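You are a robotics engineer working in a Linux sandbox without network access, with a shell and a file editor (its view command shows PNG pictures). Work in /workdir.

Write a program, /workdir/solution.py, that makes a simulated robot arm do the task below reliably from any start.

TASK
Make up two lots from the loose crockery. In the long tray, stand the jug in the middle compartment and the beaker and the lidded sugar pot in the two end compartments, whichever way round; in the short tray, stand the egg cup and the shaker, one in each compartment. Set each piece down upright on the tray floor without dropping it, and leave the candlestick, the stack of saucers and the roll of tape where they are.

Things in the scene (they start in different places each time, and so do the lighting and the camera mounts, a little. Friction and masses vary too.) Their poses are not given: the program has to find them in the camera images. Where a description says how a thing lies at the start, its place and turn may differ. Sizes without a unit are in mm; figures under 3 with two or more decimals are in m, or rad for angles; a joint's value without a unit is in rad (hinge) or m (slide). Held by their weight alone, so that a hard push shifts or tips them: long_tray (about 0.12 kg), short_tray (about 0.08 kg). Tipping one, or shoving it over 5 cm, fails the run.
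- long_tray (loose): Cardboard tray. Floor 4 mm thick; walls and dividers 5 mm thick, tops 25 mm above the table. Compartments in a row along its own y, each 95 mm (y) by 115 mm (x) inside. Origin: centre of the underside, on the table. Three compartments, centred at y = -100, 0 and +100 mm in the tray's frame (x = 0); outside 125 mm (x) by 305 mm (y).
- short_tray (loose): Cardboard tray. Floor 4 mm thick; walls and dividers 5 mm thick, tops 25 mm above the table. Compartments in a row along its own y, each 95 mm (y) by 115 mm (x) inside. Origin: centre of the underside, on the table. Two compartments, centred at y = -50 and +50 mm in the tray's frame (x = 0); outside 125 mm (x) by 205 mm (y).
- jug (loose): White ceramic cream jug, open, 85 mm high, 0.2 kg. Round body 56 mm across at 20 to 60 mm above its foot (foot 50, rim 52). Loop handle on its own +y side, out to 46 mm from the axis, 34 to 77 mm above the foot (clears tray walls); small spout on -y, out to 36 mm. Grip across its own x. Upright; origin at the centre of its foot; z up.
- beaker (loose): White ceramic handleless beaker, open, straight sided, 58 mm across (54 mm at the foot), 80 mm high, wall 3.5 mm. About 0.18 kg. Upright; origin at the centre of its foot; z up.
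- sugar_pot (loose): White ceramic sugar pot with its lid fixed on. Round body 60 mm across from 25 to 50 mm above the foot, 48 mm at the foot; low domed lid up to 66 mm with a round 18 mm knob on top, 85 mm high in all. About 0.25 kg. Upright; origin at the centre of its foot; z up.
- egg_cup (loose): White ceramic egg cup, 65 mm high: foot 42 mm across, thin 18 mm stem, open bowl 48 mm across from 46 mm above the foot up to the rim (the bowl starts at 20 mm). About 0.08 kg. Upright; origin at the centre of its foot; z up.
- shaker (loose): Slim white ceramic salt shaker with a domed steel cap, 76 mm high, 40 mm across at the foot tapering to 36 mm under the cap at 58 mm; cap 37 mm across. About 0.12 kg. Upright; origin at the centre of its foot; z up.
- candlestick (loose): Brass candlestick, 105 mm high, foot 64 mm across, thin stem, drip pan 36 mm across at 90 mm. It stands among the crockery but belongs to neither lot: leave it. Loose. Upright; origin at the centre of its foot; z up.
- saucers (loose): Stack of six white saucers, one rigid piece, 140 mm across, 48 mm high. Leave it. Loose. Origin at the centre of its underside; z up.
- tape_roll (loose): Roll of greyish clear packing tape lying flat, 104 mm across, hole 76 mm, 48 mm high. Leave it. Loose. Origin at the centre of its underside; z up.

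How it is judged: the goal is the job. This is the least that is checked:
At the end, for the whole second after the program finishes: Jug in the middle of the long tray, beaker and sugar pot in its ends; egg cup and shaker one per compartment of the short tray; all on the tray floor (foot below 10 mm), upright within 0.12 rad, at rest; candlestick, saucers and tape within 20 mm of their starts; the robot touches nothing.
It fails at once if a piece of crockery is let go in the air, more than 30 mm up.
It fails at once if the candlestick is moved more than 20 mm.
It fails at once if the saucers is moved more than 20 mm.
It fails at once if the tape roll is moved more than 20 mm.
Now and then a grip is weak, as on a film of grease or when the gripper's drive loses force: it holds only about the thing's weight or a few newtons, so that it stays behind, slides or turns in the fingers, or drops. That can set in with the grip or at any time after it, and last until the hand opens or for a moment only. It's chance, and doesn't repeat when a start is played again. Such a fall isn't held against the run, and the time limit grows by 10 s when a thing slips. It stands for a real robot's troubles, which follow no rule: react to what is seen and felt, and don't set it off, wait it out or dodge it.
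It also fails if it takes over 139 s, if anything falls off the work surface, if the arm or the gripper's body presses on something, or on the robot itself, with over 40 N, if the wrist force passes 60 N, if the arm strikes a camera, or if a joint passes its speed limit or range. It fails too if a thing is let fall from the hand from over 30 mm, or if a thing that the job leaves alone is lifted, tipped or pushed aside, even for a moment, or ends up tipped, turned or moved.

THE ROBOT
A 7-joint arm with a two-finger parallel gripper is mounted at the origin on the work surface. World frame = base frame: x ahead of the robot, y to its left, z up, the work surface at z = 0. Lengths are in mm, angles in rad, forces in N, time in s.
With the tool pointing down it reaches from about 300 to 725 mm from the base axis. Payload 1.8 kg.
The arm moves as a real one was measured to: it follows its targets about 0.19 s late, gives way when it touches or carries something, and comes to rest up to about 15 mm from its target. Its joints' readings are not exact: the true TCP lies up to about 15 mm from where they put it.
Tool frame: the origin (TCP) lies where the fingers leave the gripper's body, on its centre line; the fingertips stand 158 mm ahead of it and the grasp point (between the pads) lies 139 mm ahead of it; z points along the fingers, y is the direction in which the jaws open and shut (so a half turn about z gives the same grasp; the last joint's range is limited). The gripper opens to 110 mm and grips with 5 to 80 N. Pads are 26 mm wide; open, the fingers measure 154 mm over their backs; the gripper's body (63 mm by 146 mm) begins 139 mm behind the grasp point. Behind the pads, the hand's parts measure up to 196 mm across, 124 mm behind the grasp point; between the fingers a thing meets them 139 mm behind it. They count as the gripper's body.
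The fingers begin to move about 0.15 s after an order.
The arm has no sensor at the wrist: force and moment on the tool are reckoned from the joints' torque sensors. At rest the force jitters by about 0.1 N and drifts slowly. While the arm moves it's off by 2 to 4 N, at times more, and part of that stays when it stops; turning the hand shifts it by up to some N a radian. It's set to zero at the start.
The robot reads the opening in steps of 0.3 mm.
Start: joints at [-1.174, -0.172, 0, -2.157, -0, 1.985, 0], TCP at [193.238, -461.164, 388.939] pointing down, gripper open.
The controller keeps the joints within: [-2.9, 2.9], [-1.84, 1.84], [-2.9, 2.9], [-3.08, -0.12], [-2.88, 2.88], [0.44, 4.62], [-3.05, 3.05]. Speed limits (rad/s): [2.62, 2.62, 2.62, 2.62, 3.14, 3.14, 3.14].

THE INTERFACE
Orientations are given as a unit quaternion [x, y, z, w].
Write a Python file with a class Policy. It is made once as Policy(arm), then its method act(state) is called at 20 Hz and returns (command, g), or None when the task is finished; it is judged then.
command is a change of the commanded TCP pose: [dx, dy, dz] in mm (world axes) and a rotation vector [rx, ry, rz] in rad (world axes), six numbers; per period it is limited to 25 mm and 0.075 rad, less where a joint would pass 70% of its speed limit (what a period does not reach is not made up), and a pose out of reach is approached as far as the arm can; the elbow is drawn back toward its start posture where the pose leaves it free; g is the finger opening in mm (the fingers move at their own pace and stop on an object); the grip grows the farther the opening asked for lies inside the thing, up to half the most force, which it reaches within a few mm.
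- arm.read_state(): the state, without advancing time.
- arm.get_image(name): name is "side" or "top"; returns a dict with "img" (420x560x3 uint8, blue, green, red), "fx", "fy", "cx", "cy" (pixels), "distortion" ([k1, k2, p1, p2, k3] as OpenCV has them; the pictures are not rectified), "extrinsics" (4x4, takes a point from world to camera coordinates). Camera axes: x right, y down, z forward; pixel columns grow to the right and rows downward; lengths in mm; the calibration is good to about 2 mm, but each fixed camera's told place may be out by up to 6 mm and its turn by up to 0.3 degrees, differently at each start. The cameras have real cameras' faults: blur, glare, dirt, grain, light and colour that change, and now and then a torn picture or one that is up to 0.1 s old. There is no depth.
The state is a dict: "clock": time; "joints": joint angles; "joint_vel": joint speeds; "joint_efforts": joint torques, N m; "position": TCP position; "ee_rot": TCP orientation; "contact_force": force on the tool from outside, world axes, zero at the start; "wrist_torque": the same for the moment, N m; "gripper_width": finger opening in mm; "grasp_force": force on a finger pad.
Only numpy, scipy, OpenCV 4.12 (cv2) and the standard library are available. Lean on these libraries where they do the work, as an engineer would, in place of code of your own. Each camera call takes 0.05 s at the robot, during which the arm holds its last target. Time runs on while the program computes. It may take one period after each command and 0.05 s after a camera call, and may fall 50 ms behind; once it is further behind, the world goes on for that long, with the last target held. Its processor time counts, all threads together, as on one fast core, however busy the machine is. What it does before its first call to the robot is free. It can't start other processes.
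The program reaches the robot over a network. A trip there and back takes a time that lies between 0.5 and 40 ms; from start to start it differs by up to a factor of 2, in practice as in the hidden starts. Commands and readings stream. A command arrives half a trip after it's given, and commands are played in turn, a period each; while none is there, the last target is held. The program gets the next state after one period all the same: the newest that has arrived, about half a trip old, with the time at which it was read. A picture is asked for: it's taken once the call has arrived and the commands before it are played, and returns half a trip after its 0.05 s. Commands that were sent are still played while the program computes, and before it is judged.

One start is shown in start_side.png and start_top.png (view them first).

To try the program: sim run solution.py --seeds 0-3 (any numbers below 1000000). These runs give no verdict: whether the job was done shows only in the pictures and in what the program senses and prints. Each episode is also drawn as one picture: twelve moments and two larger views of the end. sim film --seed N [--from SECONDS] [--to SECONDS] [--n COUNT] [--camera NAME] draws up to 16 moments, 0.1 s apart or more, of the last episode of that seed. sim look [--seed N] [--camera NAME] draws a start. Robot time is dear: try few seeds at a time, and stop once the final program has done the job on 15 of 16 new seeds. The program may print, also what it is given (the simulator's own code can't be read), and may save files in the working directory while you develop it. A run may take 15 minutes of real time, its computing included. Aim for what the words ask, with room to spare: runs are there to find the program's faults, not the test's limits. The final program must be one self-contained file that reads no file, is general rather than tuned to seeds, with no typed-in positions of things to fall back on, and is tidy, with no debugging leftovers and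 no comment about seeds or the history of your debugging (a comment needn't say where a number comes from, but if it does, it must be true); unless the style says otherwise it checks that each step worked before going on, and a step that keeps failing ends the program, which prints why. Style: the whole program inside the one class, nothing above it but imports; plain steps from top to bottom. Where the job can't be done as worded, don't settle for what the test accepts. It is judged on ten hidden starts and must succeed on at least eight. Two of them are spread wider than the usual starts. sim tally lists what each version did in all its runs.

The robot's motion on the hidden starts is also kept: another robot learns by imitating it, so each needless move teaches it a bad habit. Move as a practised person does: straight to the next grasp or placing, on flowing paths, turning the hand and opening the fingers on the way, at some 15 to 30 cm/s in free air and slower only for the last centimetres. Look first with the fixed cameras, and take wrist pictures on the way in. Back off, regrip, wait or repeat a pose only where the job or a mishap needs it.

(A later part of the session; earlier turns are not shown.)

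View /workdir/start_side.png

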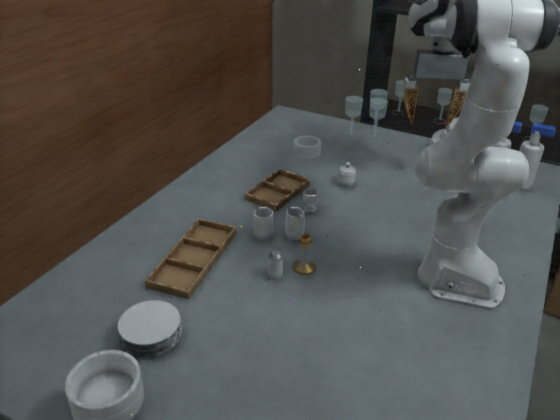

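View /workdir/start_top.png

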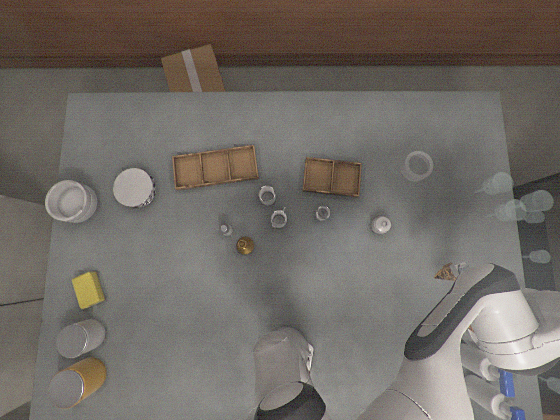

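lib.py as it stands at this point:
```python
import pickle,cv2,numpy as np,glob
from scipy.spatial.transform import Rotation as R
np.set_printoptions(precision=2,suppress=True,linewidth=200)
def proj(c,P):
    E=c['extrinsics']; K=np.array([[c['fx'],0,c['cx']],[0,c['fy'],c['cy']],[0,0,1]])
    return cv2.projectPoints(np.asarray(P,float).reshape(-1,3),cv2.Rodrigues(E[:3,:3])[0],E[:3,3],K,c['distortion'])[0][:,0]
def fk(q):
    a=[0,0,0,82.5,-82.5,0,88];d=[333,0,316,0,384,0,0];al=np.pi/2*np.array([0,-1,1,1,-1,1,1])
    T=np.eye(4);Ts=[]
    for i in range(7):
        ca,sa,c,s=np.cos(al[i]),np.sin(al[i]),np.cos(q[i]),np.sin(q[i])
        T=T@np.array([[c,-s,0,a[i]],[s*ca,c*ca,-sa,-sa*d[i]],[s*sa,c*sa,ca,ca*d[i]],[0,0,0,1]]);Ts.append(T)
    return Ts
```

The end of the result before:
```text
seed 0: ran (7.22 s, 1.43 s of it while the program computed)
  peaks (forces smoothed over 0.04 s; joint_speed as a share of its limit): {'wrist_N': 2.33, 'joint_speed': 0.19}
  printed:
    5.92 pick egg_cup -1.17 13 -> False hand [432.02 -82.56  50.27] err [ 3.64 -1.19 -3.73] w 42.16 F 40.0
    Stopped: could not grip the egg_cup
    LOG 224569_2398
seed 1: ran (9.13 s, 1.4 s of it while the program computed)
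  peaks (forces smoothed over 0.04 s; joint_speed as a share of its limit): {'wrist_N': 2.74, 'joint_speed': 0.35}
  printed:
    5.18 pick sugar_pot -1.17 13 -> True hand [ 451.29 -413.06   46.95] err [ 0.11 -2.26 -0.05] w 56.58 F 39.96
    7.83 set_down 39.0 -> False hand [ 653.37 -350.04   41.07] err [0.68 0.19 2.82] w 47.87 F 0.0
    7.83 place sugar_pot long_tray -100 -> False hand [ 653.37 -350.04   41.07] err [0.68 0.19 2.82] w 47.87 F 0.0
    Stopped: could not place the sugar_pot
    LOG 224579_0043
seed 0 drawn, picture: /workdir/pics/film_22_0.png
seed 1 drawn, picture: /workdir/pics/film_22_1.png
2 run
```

```bash
cd /workdir; cat > tr.py <<'E'
from lib import *
import sys
d=pickle.load(open(glob.glob('logs/*%s*.pkl'%sys.argv[1])[-1],'rb')); a,b=float(sys.argv[2]),float(sys.argv[3]); k=int(sys.argv[4]) if len(sys.argv)>4 else 1
np.set_printoptions(precision=1)
for l in d['log'][::k]:
    st=l['st']
    if a<=st['clock']<=b: print('%.2f'%st['clock'],l['phase'][:12].ljust(12),l['goal'],l['hand']-l['goal'],'tilt',(R.from_quat(l['hatt'])*R.from_quat(l['att']).inv()).as_rotvec()*100,'trim',l['trim'][:3],'F',st['contact_force'],'g %.0f w %.1f f %.1f'%(l['g'],st['gripper_width'],st['grasp_force']))
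E
python3 tr.py _0043 0 9; python3 tr.py _2398 4 7
```

View /workdir/pics/film_22_1.png

```text
0.00 pick:sugar_p [ 197.  -452.8  246.1] [-2.1  2.1 -3.3] tilt [ 0.8  0.4 -0. ] trim [ 0.3 -0.3  0.4] F [0. 0. 0.] g 110 w 110.4 f 0.0
1.77 pick:sugar_p [ 198.9 -452.4  245.3] [-3.9  1.8 -2.5] tilt [ 0.8  0.4 -0. ] trim [ 0.7 -0.5  0.7] F [-0.   0.1  0.1] g 110 w 110.4 f 0.0
1.82 pick:sugar_p [ 202.4 -451.8  243.7] [-7.5  1.2 -1. ] tilt [ 0.8  0.4 -0. ] trim [ 1.2 -0.7  1. ] F [-0.1  0.1 -0. ] g 110 w 110.4 f 0.0
1.88 pick:sugar_p [ 207.4 -450.9  241.5] [-12.5   0.3   1.3] tilt [0.9 0.4 0. ] trim [ 1.6 -0.9  1.3] F [-0. -0. -0.] g 110 w 110.4 f 0.0
1.93 pick:sugar_p [ 213.9 -449.8  238.6] [-18.7  -0.7   4.1] tilt [0.9 0.4 0.1] trim [ 2.  -1.1  1.6] F [-0.5 -0.2  0.2] g 110 w 110.2 f 0.0
1.98 pick:sugar_p [ 221.8 -448.4  235.1] [-25.9  -1.8   7.6] tilt [0.9 0.4 0.2] trim [ 2.5 -1.4  1.9] F [-0.9 -0.2  0.4] g 110 w 110.2 f 0.0
2.02 pick:sugar_p [ 231.1 -446.8  231. ] [-33.6  -2.8  11.7] tilt [0.9 0.4 0.5] trim [ 3.2 -1.6  2. ] F [-1.4 -0.1  0.7] g 110 w 109.9 f 0.0
2.08 pick:sugar_p [ 241.9 -444.9  226.2] [-41.5  -4.   16.1] tilt [0.9 0.5 0.7] trim [ 3.9 -1.8  1.8] F [-2.1 -0.5  0.3] g 110 w 109.9 f 0.0
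2.12 pick:sugar_p [ 254.  -442.8  220.8] [-49.   -5.3  20.6] tilt [0.8 0.6 0.8] trim [ 4.6 -2.   1.4] F [-2.5 -0.7  0.6] g 110 w 109.9 f 0.0
2.17 pick:sugar_p [ 266.5 -440.6  215.2] [-55.1  -6.5  24.5] tilt [0.7 0.6 0.9] trim [ 5.4 -2.1  0.7] F [-3.1  0.  -0.1] g 110 w 109.9 f 0.0
2.23 pick:sugar_p [ 279.  -438.4  209.7] [-59.3  -7.4  27.4] tilt [0.6 0.7 1. ] trim [ 6.1 -2.2  0. ] F [-1.9  0.4  0.9] g 110 w 109.9 f 0.0
2.27 pick:sugar_p [ 291.5 -436.2  204.2] [-61.7  -7.9  29.2] tilt [0.4 0.7 1.1] trim [ 6.8 -2.3 -0.7] F [-1.8  0.5  1.1] g 86 w 109.9 f 0.0
2.33 pick:sugar_p [ 304.  -434.   198.6] [-62.6  -7.9  29.9] tilt [0.3 0.7 1.2] trim [ 7.5 -2.3 -1.4] F [-2.5  0.6  0.8] g 86 w 109.9 f 0.0
2.38 pick:sugar_p [ 316.5 -431.9  193.1] [-62.3  -7.5  29.7] tilt [0.3 0.7 1.3] trim [ 8.2 -2.4 -2.1] F [-1.2  1.3  0.5] g 86 w 109.9 f 0.0
2.42 pick:sugar_p [ 329.  -429.7  187.5] [-61.4  -6.6  28.8] tilt [0.3 0.7 1.4] trim [ 9.  -2.6 -2.9] F [-1.2  1.5  0.9] g 86 w 109.9 f 0.0
2.48 pick:sugar_p [ 341.5 -427.5  182. ] [-60.   -5.5  27.6] tilt [0.4 0.6 1.5] trim [ 9.7 -3.  -3.6] F [-1.1  1.2 -0.2] g 86 w 100.9 f 0.0
2.52 pick:sugar_p [ 354.  -425.3  176.4] [-58.6  -4.3  26.3] tilt [0.5 0.5 1.5] trim [10.4 -3.4 -4.2] F [-1.4  1.3  0. ] g 86 w 91.1 f 0.0
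2.58 pick:sugar_p [ 366.5 -423.1  170.9] [-57.2  -3.3  25.1] tilt [0.7 0.3 1.5] trim [11.1 -4.  -4.7] F [-0.8  1.5  0.1] g 86 w 87.9 f 0.0
2.62 pick:sugar_p [ 379.  -420.9  165.3] [-55.9  -2.4  24. ] tilt [0.9 0.1 1.5] trim [11.8 -4.8 -5. ] F [-0.7  1.8  0. ] g 86 w 86.8 f 0.0
2.67 pick:sugar_p [ 391.5 -418.7  159.7] [-54.8  -1.7  23.2] tilt [ 1.1 -0.2  1.4] trim [12.6 -5.5 -5.3] F [-0.6  1.  -0.3] g 86 w 86.2 f 0.0
2.73 pick:sugar_p [ 405.1 -418.6  153.6] [-29.5   4.7  12.1] tilt [ 0.9 -0.7  1.3] trim [13.3 -6.2 -5.5] F [-1.3  1.4 -0.7] g 86 w 86.0 f 0.0
2.88 pick:sugar_p [ 417.  -416.7  146.6] [-30.5   4.4  13.7] tilt [ 1.1 -0.7  1.4] trim [14.  -6.9 -5.6] F [1.1 1.6 0. ] g 86 w 86.0 f 0.0
2.92 pick:sugar_p [ 427.8 -414.8  139. ] [-33.    4.   16.9] tilt [ 1.3 -0.6  1.4] trim [14.3 -7.6 -5.4] F [-0.7  1.5 -0.6] g 86 w 86.0 f 0.0
2.98 pick:sugar_p [ 436.4 -413.4  131.1] [-34.9   2.7  21. ] tilt [ 1.4 -0.6  1.4] trim [14.2 -8.4 -5.1] F [-2.   1.4  0.5] g 86 w 86.0 f 0.0
3.02 pick:sugar_p [ 442.9 -412.2  123.3] [-34.3   0.9  25.4] tilt [ 1.2 -0.5  1.2] trim [14.1 -9.1 -4.6] F [-1.5  1.1  1.8] g 86 w 86.0 f 0.0
3.08 pick:sugar_p [ 447.4 -411.5  115.7] [-30.9  -0.8  29.3] tilt [ 1.  -0.5  1.1] trim [14.4 -9.5 -4.6] F [-1.9  1.1  2. ] g 86 w 86.0 f 0.0
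3.12 pick:sugar_p [ 450.  -411.   108.1] [-25.2  -1.9  32.4] tilt [ 0.7 -0.5  1. ] trim [15.  -9.8 -5. ] F [-1.   1.3  1.4] g 86 w 86.0 f 0.0
3.17 pick:sugar_p [ 451.1 -410.8  100. ] [-17.7  -2.   34.8] tilt [ 0.6 -0.6  0.9] trim [15.  -9.8 -5.6] F [-0.1  1.   1.9] g 86 w 86.0 f 0.0
3.23 pick:sugar_p [ 451.2 -410.8   92.1] [-9.6 -1.5 36. ] tilt [ 0.5 -0.6  0.9] trim [15.  -9.8 -6.3] F [0.5 1.2 1.9] g 86 w 86.0 f 0.0
3.27 pick:sugar_p [ 451.2 -410.8   85.1] [-2.5 -0.6 35.3] tilt [ 0.5 -0.6  1. ] trim [14.9 -9.8 -7.1] F [0.8 1.  1.5] g 86 w 86.0 f 0.0
3.33 pick:sugar_p [ 451.2 -410.8   78.9] [ 3.3  0.4 33.1] tilt [ 0.6 -0.6  1. ] trim [14.4 -9.8 -7.7] F [0.3 1.3 1.9] g 86 w 86.0 f 0.0
3.38 pick:sugar_p [ 451.2 -410.8   73.3] [ 7.4  1.1 29.6] tilt [ 0.7 -0.5  1.1] trim [ 13.7 -10.   -8.3] F [0.4 1.9 1.6] g 86 w 86.0 f 0.0
3.42 pick:sugar_p [ 451.2 -410.8   68.4] [ 9.9  1.5 25.2] tilt [ 0.9 -0.5  1. ] trim [ 13.  -10.1  -8.6] F [0.5 2.3 1.4] g 86 w 86.0 f 0.0
3.48 pick:sugar_p [ 451.2 -410.8   64.1] [10.9  1.4 20.4] tilt [ 1.  -0.4  1. ] trim [ 12.2 -10.3  -8.7] F [1.2 2.  1.7] g 86 w 86.0 f 0.0
3.52 pick:sugar_p [ 451.2 -410.8   60.3] [11.   0.7 15.7] tilt [ 1.2 -0.2  0.9] trim [ 11.5 -10.4  -8.5] F [2.1 2.6 0.3] g 86 w 86.0 f 0.0
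3.58 pick:sugar_p [ 451.2 -410.8   57.1] [10.6 -0.5 11.4] tilt [ 1.3 -0.1  0.8] trim [ 10.8 -10.3  -8. ] F [2.1 2.5 0.4] g 86 w 86.0 f 0.0
3.62 pick:sugar_p [ 451.2 -410.8   54.4] [ 9.9 -1.9  7.6] tilt [ 1.3 -0.   0.7] trim [ 10.1 -10.1  -7.3] F [ 1.9  1.8 -0.6] g 86 w 86.0 f 0.0
3.67 pick:sugar_p [ 451.2 -410.8   52.1] [ 9.2 -3.4  4.4] tilt [1.3 0.  0.5] trim [ 9.4 -9.7 -6.6] F [ 0.9  1.6 -0.4] g 86 w 86.0 f 0.0
3.73 pick:sugar_p [ 451.2 -410.8   50.3] [ 8.5 -4.7  1.8] tilt [1.3 0.1 0.3] trim [ 8.6 -9.1 -5.9] F [ 1.1  2.  -1. ] g 86 w 86.0 f 0.0
3.77 pick:sugar_p [ 451.2 -410.8   48.9] [ 8.1 -5.8 -0.1] tilt [1.2 0.1 0.2] trim [ 7.9 -8.4 -5.2] F [ 0.7  2.5 -1.4] g 86 w 86.0 f 0.0
3.83 pick:sugar_p [ 451.2 -410.8   48.3] [ 7.8 -6.6 -2. ] tilt [1.1 0.1 0.1] trim [ 7.2 -7.7 -4.5] F [ 0.5  2.8 -1.6] g 86 w 86.0 f 0.0
3.88 pick:sugar_p [ 451.2 -410.8   47.6] [ 7.8 -7.2 -3. ] tilt [1.  0.1 0. ] trim [ 6.5 -7.  -3.7] F [ 0.3  2.7 -0.8] g 86 w 86.0 f 0.0
3.92 pick:sugar_p [ 451.2 -410.8   47. ] [ 7.7 -7.5 -3.4] tilt [0.9 0.1 0. ] trim [ 5.8 -6.3 -3. ] F [ 0.6  2.4 -0.1] g 86 w 86.0 f 0.0
3.98 pick:sugar_p [ 451.2 -410.8   47. ] [ 7.7 -7.5 -3.9] tilt [0.8 0.1 0.1] trim [ 5.  -5.5 -2.3] F [0.  2.7 0.3] g 86 w 86.0 f 0.0
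4.03 pick:sugar_p [ 451.2 -410.8   47. ] [ 7.7 -7.4 -4.3] tilt [0.7 0.1 0.1] trim [ 4.3 -4.8 -1.7] F [-0.3  2.5  0.3] g 86 w 86.0 f 0.0
4.08 pick:sugar_p [ 451.2 -410.8   47. ] [ 7.8 -7.2 -4.7] tilt [0.6 0.1 0.2] trim [ 3.6 -4.1 -1. ] F [ 0.1  2.7 -0. ] g 86 w 86.0 f 0.0
4.12 pick:sugar_p [ 451.2 -410.8   47. ] [ 7.9 -7.  -5.2] tilt [0.5 0.1 0.3] trim [ 2.9 -3.4 -0.4] F [ 0.1  2.4 -0.2] g 86 w 86.0 f 0.0
4.17 pick:sugar_p [ 451.2 -410.8   47. ] [ 7.8 -6.8 -5.6] tilt [0.4 0.2 0.3] trim [ 2.2 -2.7  0.2] F [0.2 2.5 0. ] g 86 w 86.0 f 0.0
4.22 pick:sugar_p [ 451.2 -410.8   47. ] [ 7.7 -6.6 -6. ] tilt [0.3 0.2 0.4] trim [ 1.4 -1.9  1. ] F [ 0.3  2.2 -0.4] g 86 w 86.0 f 0.0
4.28 pick:sugar_p [ 451.2 -410.8   47. ] [ 7.4 -6.4 -6.3] tilt [0.3 0.3 0.4] trim [ 0.7 -1.2  1.7] F [ 0.4  2.1 -0.3] g 86 w 86.0 f 0.0
4.33 pick:sugar_p [ 451.2 -410.8   47. ] [ 7.  -6.2 -6.4] tilt [0.2 0.3 0.4] trim [ 0.  -0.5  2.4] F [ 0.2  2.1 -0.5] g 86 w 86.0 f 0.0
4.38 pick:sugar_p [ 451.2 -410.8   47. ] [ 6.5 -5.9 -6.3] tilt [0.1 0.4 0.5] trim [-0.7  0.2  3.1] F [ 0.2  2.2 -1. ] g 86 w 86.0 f 0.0
4.42 pick:sugar_p [ 451.2 -410.8   47. ] [ 5.8 -5.6 -6. ] tilt [0.1 0.4 0.5] trim [-1.4  0.9  3.8] F [ 0.2  1.6 -1.2] g 86 w 86.0 f 0.0
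4.47 pick:sugar_p [ 451.2 -410.8   47. ] [ 5.1 -5.3 -5.4] tilt [-0.   0.5  0.5] trim [-2.   1.5  4.5] F [ 0.2  1.4 -1.6] g 86 w 86.0 f 0.0
4.53 pick:sugar_p [ 451.2 -410.8   47. ] [ 4.4 -4.9 -4.7] tilt [-0.1  0.5  0.5] trim [-2.6  2.1  5.1] F [ 0.6  1.4 -2.1] g 86 w 86.0 f 0.0
4.58 pick:sugar_p [ 451.2 -410.8   47. ] [ 3.6 -4.5 -3.8] tilt [-0.2  0.6  0.5] trim [-2.6  2.1  5.1] F [ 0.9  1.4 -2.1] g 81 w 86.0 f 0.0
4.62 pick:sugar_p [ 451.2 -410.8   47. ] [ 2.9 -4.1 -2.9] tilt [-0.3  0.6  0.5] trim [-2.6  2.1  5.1] F [ 0.4  1.1 -1.9] g 76 w 86.0 f 0.0
4.67 pick:sugar_p [ 451.2 -410.8   47. ] [ 2.1 -3.6 -2. ] tilt [-0.4  0.7  0.6] trim [-2.6  2.1  5.1] F [ 0.2  1.2 -1.8] g 71 w 86.0 f 0.0
4.72 pick:sugar_p [ 451.2 -410.8   47. ] [ 1.4 -3.2 -1.2] tilt [-0.5  0.7  0.6] trim [-2.6  2.1  5.1] F [ 0.2  1.4 -2. ] g 66 w 86.0 f 0.0
4.78 pick:sugar_p [ 451.2 -410.8   47. ] [ 0.9 -2.9 -0.5] tilt [-0.6  0.7  0.6] trim [-2.6  2.1  5.1] F [ 0.3  1.7 -1.4] g 61 w 83.0 f 0.0
4.83 pick:sugar_p [ 451.2 -410.8   47. ] [ 0.4 -2.7 -0. ] tilt [-0.7  0.8  0.6] trim [-2.6  2.1  5.1] F [ 0.6  1.7 -1.4] g 56 w 78.6 f 0.0
4.88 pick:sugar_p [ 451.2 -410.8   47. ] [ 0.1 -2.6  0.3] tilt [-0.7  0.8  0.6] trim [-2.6  2.1  5.1] F [ 0.7  1.4 -1.1] g 51 w 73.7 f 0.0
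4.92 pick:sugar_p [ 451.2 -410.8   47. ] [-0.2 -2.5  0.5] tilt [-0.8  0.9  0.6] trim [-2.6  2.1  5.1] F [ 0.6  1.2 -1.2] g 48 w 68.8 f 0.0
4.97 pick:sugar_p [ 451.2 -410.8   47. ] [-0.4 -2.5  0.5] tilt [-0.8  0.9  0.7] trim [-2.6  2.1  5.1] F [ 0.7  1.  -1.2] g 48 w 63.9 f 0.0
5.03 pick:sugar_p [ 451.2 -410.8   47. ] [-0.3 -2.5  0.4] tilt [-0.9  0.9  0.7] trim [-2.6  2.1  5.1] F [-0.5  0.7 -0.9] g 48 w 58.8 f 2.1
5.08 place:sugar_ [ 451.2 -410.8   48.2] [ 0.1 -2.3 -1.3] tilt [-1.   0.9  0.8] trim [-2.6  2.4  5.1] F [ 0.9  1.3 -1.3] g 48 w 56.6 f 40.0
5.23 place:sugar_ [ 451.2 -410.8   50.2] [ 0.1 -2.3 -3.3] tilt [-1.   1.   0.8] trim [-2.6  2.7  5.1] F [ 0.7  1.7 -0.4] g 48 w 56.0 f 25.1
5.28 place:sugar_ [ 451.2 -410.8   54.1] [ 0.1 -2.3 -7.1] tilt [-1.   1.   0.8] trim [-2.6  2.9  5.2] F [ 0.9  1.7 -0.9] g 48 w 56.6 f 20.6
5.33 place:sugar_ [ 451.2 -410.8   59.6] [  0.1  -2.3 -12.5] tilt [-1.1  1.   0.8] trim [-2.6  3.2  5.3] F [ 0.9  1.8 -1.8] g 48 w 56.6 f 20.0
5.38 place:sugar_ [ 451.2 -410.8   66.6] [  0.1  -2.4 -19.5] tilt [-1.1  1.   0.8] trim [-2.6  3.5  5.4] F [ 0.8  1.6 -2.2] g 48 w 56.6 f 20.0
5.43 place:sugar_ [ 451.2 -410.8   75.1] [  0.1  -2.5 -27.4] tilt [-1.2  1.   0.8] trim [-2.6  3.8  5.8] F [ 0.4  1.5 -2.6] g 48 w 56.6 f 20.0
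5.48 place:sugar_ [ 451.7 -410.6   82.7] [ -0.1  -3.2 -33.7] tilt [-1.3  0.8  0.8] trim [-2.7  4.2  6.6] F [-0.3  2.  -3.2] g 48 w 56.3 f 20.0
5.53 place:sugar_ [ 453.6 -410.1   88.9] [ -1.4  -4.5 -37.4] tilt [-1.6  0.6  0.7] trim [-2.8  4.6  7.3] F [ 0.2  2.  -3.3] g 48 w 56.0 f 20.0
5.58 place:sugar_ [ 456.8 -409.1   94.3] [ -4.2  -6.  -38.8] tilt [-1.8  0.4  0.6] trim [-3.   5.1  8. ] F [-0.5  1.2 -3.4] g 48 w 55.8 f 20.0
5.63 place:sugar_ [ 461.6 -407.7   99.1] [ -8.9  -7.5 -38.1] tilt [-2.   0.2  0.5] trim [-3.1  5.7  8.7] F [-0.9  0.8 -3.2] g 48 w 54.7 f 19.9
5.68 place:sugar_ [ 468.1 -405.7  103.3] [-15.3  -9.2 -35.5] tilt [-2.1  0.1  0.4] trim [-3.2  6.2  9.4] F [-2.3  1.2  1.5] g 48 w 51.4 f 11.6
5.73 place:sugar_ [ 476.5 -403.2  106.8] [-23.3 -11.6 -30.4] tilt [-2.3 -0.   0.4] trim [-3.1  6.8 10.2] F [-1.2  0.9 -0.5] g 48 w 49.2 f 0.0
5.78 place:sugar_ [ 486.8 -400.1  109.4] [-32.  -13.7 -23.9] tilt [-2.4 -0.2  0.5] trim [-2.7  7.4 10.9] F [-1.  -0.6 -0.4] g 48 w 48.4 f 0.0
5.83 place:sugar_ [ 498.8 -396.5  111.1] [-41.2 -15.7 -16.9] tilt [-2.5 -0.4  0.7] trim [-2.1  8.  11.5] F [-1.2 -0.1 -0.3] g 48 w 48.1 f 0.0
5.88 place:sugar_ [ 511.9 -392.5  111.9] [-50.1 -17.1  -9.6] tilt [-2.6 -0.6  1. ] trim [-1.4  8.5 11.7] F [-2.3  0.2 -0.3] g 48 w 48.1 f 0.0
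5.93 place:sugar_ [ 525.1 -388.6  112. ] [-57.5 -17.9  -2.6] tilt [-2.6 -0.7  1.2] trim [-0.7  9.  11.5] F [-2.7  0.8  0.3] g 48 w 48.1 f 0.0
5.98 place:sugar_ [ 538.3 -384.6  112. ] [-63.2 -17.8   3.4] tilt [-2.6 -0.8  1.4] trim [ 0.1  9.3 10.8] F [-4.  -0.6 -0. ] g 48 w 47.9 f 0.0
6.03 place:sugar_ [ 551.4 -380.7  112. ] [-67.3 -16.6   8.5] tilt [-2.6 -0.9  1.5] trim [ 0.8  9.5 10.1] F [-2.3 -0.6  1.1] g 48 w 47.9 f 0.0
6.08 place:sugar_ [ 564.6 -376.7  112. ] [-69.8 -14.4  12.6] tilt [-2.5 -1.   1.5] trim [1.5 9.4 9.4] F [-1.1  0.1  1.5] g 48 w 47.9 f 0.0
6.13 place:sugar_ [ 577.8 -372.7  112. ] [-70.8 -11.6  15.6] tilt [-2.4 -1.1  1.6] trim [2.2 9.  8.7] F [-1.9  0.8  0.2] g 48 w 47.9 f 0.0
6.18 place:sugar_ [ 590.9 -368.8  111.9] [-70.9  -8.6  17.3] tilt [-2.2 -1.3  1.7] trim [2.9 8.3 7.9] F [-2.2  0.4  0.4] g 48 w 47.9 f 0.0
6.23 place:sugar_ [ 603.1 -365.1  111.3] [-69.6  -5.6  18.5] tilt [-1.9 -1.3  1.8] trim [3.7 7.6 7.2] F [-1.8  1.6  0.8] g 48 w 47.9 f 0.0
6.28 place:sugar_ [ 614.  -361.8  109.9] [-66.8  -2.5  19.5] tilt [-1.5 -1.4  1.8] trim [4.4 6.9 6.5] F [-2.5  1.7 -0.3] g 48 w 47.9 f 0.0
6.33 place:sugar_ [ 623.8 -358.9  107.8] [-62.9   0.2  20.5] tilt [-1.2 -1.4  1.8] trim [5.1 6.1 5.8] F [-1.9  1.8  0.3] g 48 w 47.9 f 0.0
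6.38 place:sugar_ [ 632.2 -356.4  104.9] [-57.9   2.5  22. ] tilt [-0.8 -1.4  1.8] trim [5.8 5.4 5.1] F [-1.6  0.7  0.7] g 48 w 47.9 f 0.0
6.43 place:sugar_ [ 639.4 -354.2  101.2] [-52.1   4.4  23.8] tilt [-0.4 -1.3  1.8] trim [6.5 4.7 4.3] F [-0.7  2.   0.3] g 48 w 47.9 f 0.0
6.48 place:sugar_ [ 644.9 -352.6   96.7] [-45.4   6.3  25.9] tilt [-0.1 -1.3  1.8] trim [7.3 4.  3.6] F [1.  0.7 0. ] g 48 w 47.9 f 0.0
6.53 place:sugar_ [ 648.9 -351.4   91.6] [-38.   8.  28.] tilt [ 0.2 -1.3  1.8] trim [8.  3.3 2.9] F [1.  1.  0.7] g 48 w 47.9 f 0.0
6.58 place:sugar_ [ 651.3 -350.6   86.1] [-30.    9.6  29.9] tilt [ 0.5 -1.3  1.7] trim [8.7 2.5 2.2] F [1.  1.6 0.9] g 48 w 47.9 f 0.0
6.63 place:sugar_ [ 652.4 -350.3   80.9] [-22.   11.1  30.7] tilt [ 0.8 -1.2  1.7] trim [9.4 1.8 1.5] F [1.6 1.5 1.4] g 48 w 47.9 f 0.0
6.68 place:sugar_ [ 652.7 -350.2   76.2] [-14.3  12.4  30.2] tilt [ 1.1 -1.2  1.6] trim [10.1  1.1  0.7] F [0.5 1.7 1.8] g 48 w 47.9 f 0.0
6.73 place:sugar_ [ 652.7 -350.2   72. ] [-7.8 13.1 28.5] tilt [ 1.3 -1.2  1.6] trim [10.7  0.4  0. ] F [0.6 1.4 1.6] g 48 w 47.9 f 0.0
6.78 place:sugar_ [ 652.7 -350.2   68.3] [-2.9 13.  25.5] tilt [ 1.5 -1.1  1.5] trim [10.9 -0.3 -0.7] F [0.9 1.6 1.7] g 48 w 47.9 f 0.0
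6.83 place:sugar_ [ 652.7 -350.2   65.2] [ 0.5 12.4 21.7] tilt [ 1.6 -0.9  1.4] trim [10.8 -1.1 -1.4] F [1.1 2.3 1.2] g 48 w 47.9 f 0.0
6.88 place:sugar_ [ 652.7 -350.2   62.5] [ 2.3 11.4 17.5] tilt [ 1.7 -0.6  1.4] trim [10.5 -1.8 -2. ] F [1.5 2.2 0.7] g 48 w 47.9 f 0.0
6.93 place:sugar_ [ 652.7 -350.2   60.3] [ 2.9 10.1 13.2] tilt [ 1.8 -0.2  1.2] trim [10.2 -2.5 -2.3] F [2.1 2.  0.6] g 48 w 47.9 f 0.0
6.98 place:sugar_ [ 652.7 -350.2   58.5] [2.9 8.7 9.2] tilt [2.  0.2 1.1] trim [ 9.8 -3.2 -2.3] F [2.3 1.8 1.1] g 48 w 47.9 f 0.0
7.03 place:sugar_ [ 652.7 -350.2   57. ] [2.4 7.3 5.8] tilt [2.  0.6 0.9] trim [ 9.5 -3.9 -2. ] F [2.3 1.1 0.5] g 48 w 47.9 f 0.0
7.08 set_down:    [ 652.7 -350.2   55.8] [1.7 6.  3. ] tilt [2.1 1.  0.7] trim [ 9.5 -3.9 -2. ] F [1.8 0.5 0.5] g 48 w 47.9 f 0.0
7.13 set_down:    [ 652.7 -350.2   54.5] [1.  4.7 1.2] tilt [2.1 1.3 0.6] trim [ 9.5 -3.9 -2. ] F [1.1 0.7 1. ] g 48 w 47.9 f 0.0
7.18 set_down:    [ 652.7 -350.2   53.2] [0.5 3.6 0.3] tilt [2.1 1.5 0.4] trim [ 9.5 -3.9 -2. ] F [0.7 0.8 0.3] g 48 w 47.9 f 0.0
7.23 set_down:    [ 652.7 -350.2   52. ] [0.1 2.6 0.1] tilt [2.  1.6 0.3] trim [ 9.5 -3.9 -2. ] F [0.9 0.6 0.8] g 48 w 47.9 f 0.0
7.28 set_down:    [ 652.7 -350.2   50.8] [-0.   1.9  0.5] tilt [1.9 1.7 0.3] trim [ 9.5 -3.9 -2. ] F [0.6 0.7 0.9] g 48 w 47.9 f 0.0
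7.33 set_down:    [ 652.7 -350.2   49.5] [-0.   1.4  1.2] tilt [1.8 1.7 0.2] trim [ 9.5 -3.9 -2. ] F [0.3 0.9 1.2] g 48 w 47.9 f 0.0
7.38 set_down:    [ 652.7 -350.2   48.2] [0.1 1.1 2. ] tilt [1.7 1.7 0.3] trim [ 9.5 -3.9 -2. ] F [0.4 0.7 1.5] g 48 w 47.9 f 0.0
7.43 set_down:    [ 652.7 -350.2   47. ] [0.2 1.  2.7] tilt [1.6 1.7 0.3] trim [ 9.5 -3.9 -2. ] F [0.2 0.8 1.6] g 48 w 47.9 f 0.0
7.48 set_down:    [ 652.7 -350.2   45.8] [0.3 1.  3.4] tilt [1.5 1.7 0.3] trim [ 9.5 -3.9 -2. ] F [-0.2  0.9  1.6] g 48 w 47.9 f 0.0
7.53 set_down:    [ 652.7 -350.2   44.5] [0.4 1.  3.9] tilt [1.5 1.8 0.4] trim [ 9.5 -3.9 -2. ] F [-0.3  0.8  1.5] g 48 w 47.9 f 0.0
7.58 set_down:    [ 652.7 -350.2   43.2] [0.6 0.9 4.2] tilt [1.4 1.8 0.4] trim [ 9.5 -3.9 -2. ] F [-0.3  0.7  1.9] g 48 w 47.9 f 0.0
7.63 set_down:    [ 652.7 -350.2   42. ] [0.6 0.8 4.3] tilt [1.3 1.8 0.4] trim [ 9.5 -3.9 -2. ] F [0.3 0.7 1.6] g 48 w 47.9 f 0.0
7.68 set_down:    [ 652.7 -350.2   40.8] [0.7 0.7 4.3] tilt [1.2 1.9 0.4] trim [ 9.5 -3.9 -2. ] F [0.4 0.5 1.8] g 48 w 47.9 f 0.0
7.73 set_down:    [ 652.7 -350.2   39.5] [0.7 0.6 4.3] tilt [1.2 1.9 0.4] trim [ 9.5 -3.9 -2. ] F [0.6 0.7 2. ] g 48 w 47.9 f 0.0
7.78 set_down:    [ 652.7 -350.2   38.2] [0.7 0.4 4.2] tilt [1.1 1.9 0.4] trim [ 9.5 -3.9 -2. ] F [0.7 0.4 2.3] g 48 w 47.9 f 0.0
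7.83              [ 652.7 -350.2   38.2] [0.7 0.2 2.8] tilt [1.  2.  0.4] trim [ 9.5 -3.9 -2. ] F [0.6 0.6 2.1] g 48 w 47.9 f 0.0
4.02 pick:egg_cup [428.4 -81.4  91.8] [ 0.1 12.7 36.7] tilt [-1.1 -1.7  1.3] trim [ 9.5 11.3 -7.7] F [-1.8  2.7  0.9] g 74 w 74.0 f 0.0
4.07 pick:egg_cup [428.4 -81.4  85.6] [ 2.8 14.6 35.8] tilt [-0.7 -1.7  1.2] trim [ 9.2 10.5 -8.4] F [-1.4  2.5  1.2] g 74 w 74.0 f 0.0
4.12 pick:egg_cup [428.4 -81.4  80.1] [ 4.9 15.  33.6] tilt [-0.5 -1.7  1.1] trim [ 8.6  9.8 -9.1] F [-0.3  1.3  0.9] g 74 w 74.0 f 0.0
4.17 pick:egg_cup [428.4 -81.4  75.2] [ 6.2 14.5 30.2] tilt [-0.2 -1.5  0.9] trim [ 7.9  9.1 -9.9] F [-0.5  2.   0.6] g 74 w 74.0 f 0.0
4.22 pick:egg_cup [428.4 -81.4  70.9] [ 6.7 13.4 26.1] tilt [ 0.1 -1.3  0.8] trim [  7.2   8.4 -10.6] F [0.5 1.7 0.5] g 74 w 74.0 f 0.0
4.27 pick:egg_cup [428.4 -81.4  67.2] [ 6.7 12.2 21.6] tilt [ 0.3 -1.1  0.7] trim [  6.4   7.7 -11.1] F [ 0.8  0.4 -0.1] g 74 w 74.0 f 0.0
4.32 pick:egg_cup [428.4 -81.4  64. ] [ 6.3 11.  17.1] tilt [ 0.6 -0.8  0.6] trim [  5.7   6.9 -11.3] F [ 0.1  0.9 -1. ] g 74 w 74.0 f 0.0
4.37 pick:egg_cup [428.4 -81.4  61.3] [ 5.6  9.9 12.6] tilt [ 0.9 -0.5  0.5] trim [  5.1   6.2 -11.3] F [-1.   0.  -1.6] g 74 w 74.0 f 0.0
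4.42 pick:egg_cup [428.4 -81.4  59.1] [4.9 8.9 8.4] tilt [ 1.1 -0.3  0.5] trim [  4.5   5.5 -11. ] F [-1.   0.6 -1.6] g 74 w 74.0 f 0.0
4.47 pick:egg_cup [428.4 -81.4  57.3] [4.2 8.2 4.6] tilt [ 1.2 -0.1  0.4] trim [  4.    4.8 -10.4] F [-0.2  0.1 -0.7] g 74 w 74.0 f 0.0
4.52 pick:egg_cup [428.4 -81.4  55.9] [3.5 7.6 1.3] tilt [1.3 0.1 0.4] trim [ 3.5  4.1 -9.7] F [-0.5 -0.1 -0.1] g 74 w 74.0 f 0.0
4.57 pick:egg_cup [428.4 -81.4  55.3] [ 3.   7.  -1.9] tilt [1.4 0.2 0.4] trim [ 3.2  3.3 -8.9] F [-0.3  0.1 -0. ] g 74 w 74.0 f 0.0
4.62 pick:egg_cup [428.4 -81.4  54.6] [ 2.5  6.6 -4.2] tilt [1.5 0.3 0.4] trim [ 2.9  2.6 -8.2] F [-1.1  0.2  0. ] g 74 w 74.0 f 0.0
4.67 pick:egg_cup [428.4 -81.4  54. ] [ 2.2  6.1 -5.6] tilt [1.5 0.3 0.4] trim [ 2.6  1.9 -7.5] F [-1.2  0.3 -0.3] g 74 w 74.0 f 0.0
4.72 pick:egg_cup [428.4 -81.4  54. ] [ 2.   5.6 -6.9] tilt [1.5 0.4 0.4] trim [ 2.4  1.2 -6.8] F [-0.9  0.7  0.3] g 74 w 74.0 f 0.0
4.77 pick:egg_cup [428.4 -81.4  54. ] [ 1.9  5.  -7.6] tilt [1.4 0.4 0.4] trim [ 2.1  0.6 -6.1] F [-1.   0.6 -0. ] g 74 w 74.0 f 0.0
4.82 pick:egg_cup [428.4 -81.4  54. ] [ 1.9  4.3 -7.7] tilt [1.4 0.3 0.5] trim [ 1.9  0.1 -5.3] F [-1.   0.8 -0.1] g 74 w 74.0 f 0.0
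4.87 pick:egg_cup [428.4 -81.4  54. ] [ 2.   3.6 -7.6] tilt [1.3 0.3 0.5] trim [ 1.7 -0.3 -4.6] F [-1.2  0.7 -0.1] g 74 w 74.0 f 0.0
4.92 pick:egg_cup [428.4 -81.4  54. ] [ 2.   3.  -7.5] tilt [1.2 0.3 0.4] trim [ 1.4 -0.7 -3.9] F [-0.9  1.2 -0.2] g 74 w 74.0 f 0.0
4.97 pick:egg_cup [428.4 -81.4  54. ] [ 2.   2.4 -7.5] tilt [1.2 0.2 0.4] trim [ 1.2 -0.9 -3.2] F [-1.2  1.2 -0.5] g 74 w 74.0 f 0.0
5.02 pick:egg_cup [428.4 -81.4  54. ] [ 1.9  1.9 -7.4] tilt [1.2 0.2 0.4] trim [ 1.  -1.2 -2.5] F [-1.4  1.2 -0.7] g 74 w 74.0 f 0.0
5.07 pick:egg_cup [428.4 -81.4  54. ] [ 1.8  1.4 -7.4] tilt [1.2 0.2 0.4] trim [ 0.7 -1.3 -1.7] F [-1.2  1.1 -0.7] g 74 w 74.0 f 0.0
5.12 pick:egg_cup [428.4 -81.4  54. ] [ 1.8  1.  -7.3] tilt [1.1 0.2 0.3] trim [ 0.5 -1.5 -1. ] F [-1.3  1.1 -0.7] g 74 w 74.0 f 0.0
5.17 pick:egg_cup [428.4 -81.4  54. ] [ 1.7  0.7 -7.3] tilt [1.1 0.2 0.3] trim [ 0.3 -1.5 -0.3] F [-1.4  0.8 -0.6] g 74 w 74.0 f 0.0
5.22 pick:egg_cup [428.4 -81.4  54. ] [ 1.8  0.4 -7.2] tilt [1.1 0.2 0.3] trim [ 0.1 -1.6  0.4] F [-1.4  0.9 -0.5] g 74 w 74.0 f 0.0
5.27 pick:egg_cup [428.4 -81.4  54. ] [ 1.9  0.1 -6.9] tilt [1.1 0.2 0.3] trim [-0.1 -1.6  1.1] F [-1.3  0.8 -0.8] g 74 w 74.0 f 0.0
5.32 pick:egg_cup [428.4 -81.4  54. ] [ 2.1 -0.2 -6.5] tilt [1.  0.1 0.3] trim [-0.1 -1.6  1.1] F [-1.4  0.9 -1.3] g 69 w 74.0 f 0.0
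5.37 pick:egg_cup [428.4 -81.4  54. ] [ 2.4 -0.4 -6. ] tilt [ 0.9 -0.   0.4] trim [-0.1 -1.6  1.1] F [-1.5  1.1 -1.1] g 64 w 74.0 f 0.0
5.42 pick:egg_cup [428.4 -81.4  54. ] [ 2.7 -0.7 -5.4] tilt [ 0.9 -0.2  0.4] trim [-0.1 -1.6  1.1] F [-1.7  0.8 -1.4] g 59 w 74.0 f 0.0
5.47 pick:egg_cup [428.4 -81.4  54. ] [ 3.1 -0.9 -4.8] tilt [ 0.8 -0.3  0.4] trim [-0.1 -1.6  1.1] F [-1.7  0.7 -1.2] g 54 w 74.0 f 0.0
5.52 pick:egg_cup [428.4 -81.4  54. ] [ 3.5 -1.  -4.2] tilt [ 0.7 -0.4  0.5] trim [-0.1 -1.6  1.1] F [-1.6  0.2 -1.5] g 49 w 70.7 f 0.0
5.57 pick:egg_cup [428.4 -81.4  54. ] [ 3.7 -1.1 -3.8] tilt [ 0.7 -0.5  0.5] trim [-0.1 -1.6  1.1] F [-1.6  0.2 -1.6] g 44 w 66.4 f 0.0
5.62 pick:egg_cup [428.4 -81.4  54. ] [ 3.9 -1.2 -3.5] tilt [ 0.6 -0.6  0.5] trim [-0.1 -1.6  1.1] F [-1.9  0.4 -1.5] g 39 w 61.7 f 0.0
5.67 pick:egg_cup [428.4 -81.4  54. ] [ 4.  -1.2 -3.3] tilt [ 0.6 -0.6  0.6] trim [-0.1 -1.6  1.1] F [-1.7  0.3 -1.5] g 36 w 56.8 f 0.0
5.72 pick:egg_cup [428.4 -81.4  54. ] [ 4.  -1.2 -3.2] tilt [ 0.6 -0.6  0.6] trim [-0.1 -1.6  1.1] F [-1.9  0.2 -1.9] g 36 w 52.0 f 0.2
5.77 pick:egg_cup [428.4 -81.4  54. ] [ 4.  -1.3 -3.2] tilt [ 0.6 -0.6  0.6] trim [-0.1 -1.6  1.1] F [-1.3  0.5 -1.9] g 36 w 46.8 f 0.4
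5.82              [428.4 -81.4  54. ] [ 3.6 -1.2 -3.7] tilt [ 0.6 -0.4  0.5] trim [-0.1 -1.6  1.1] F [-1.5  0.4 -2.3] g 36 w 42.2 f 39.4
```

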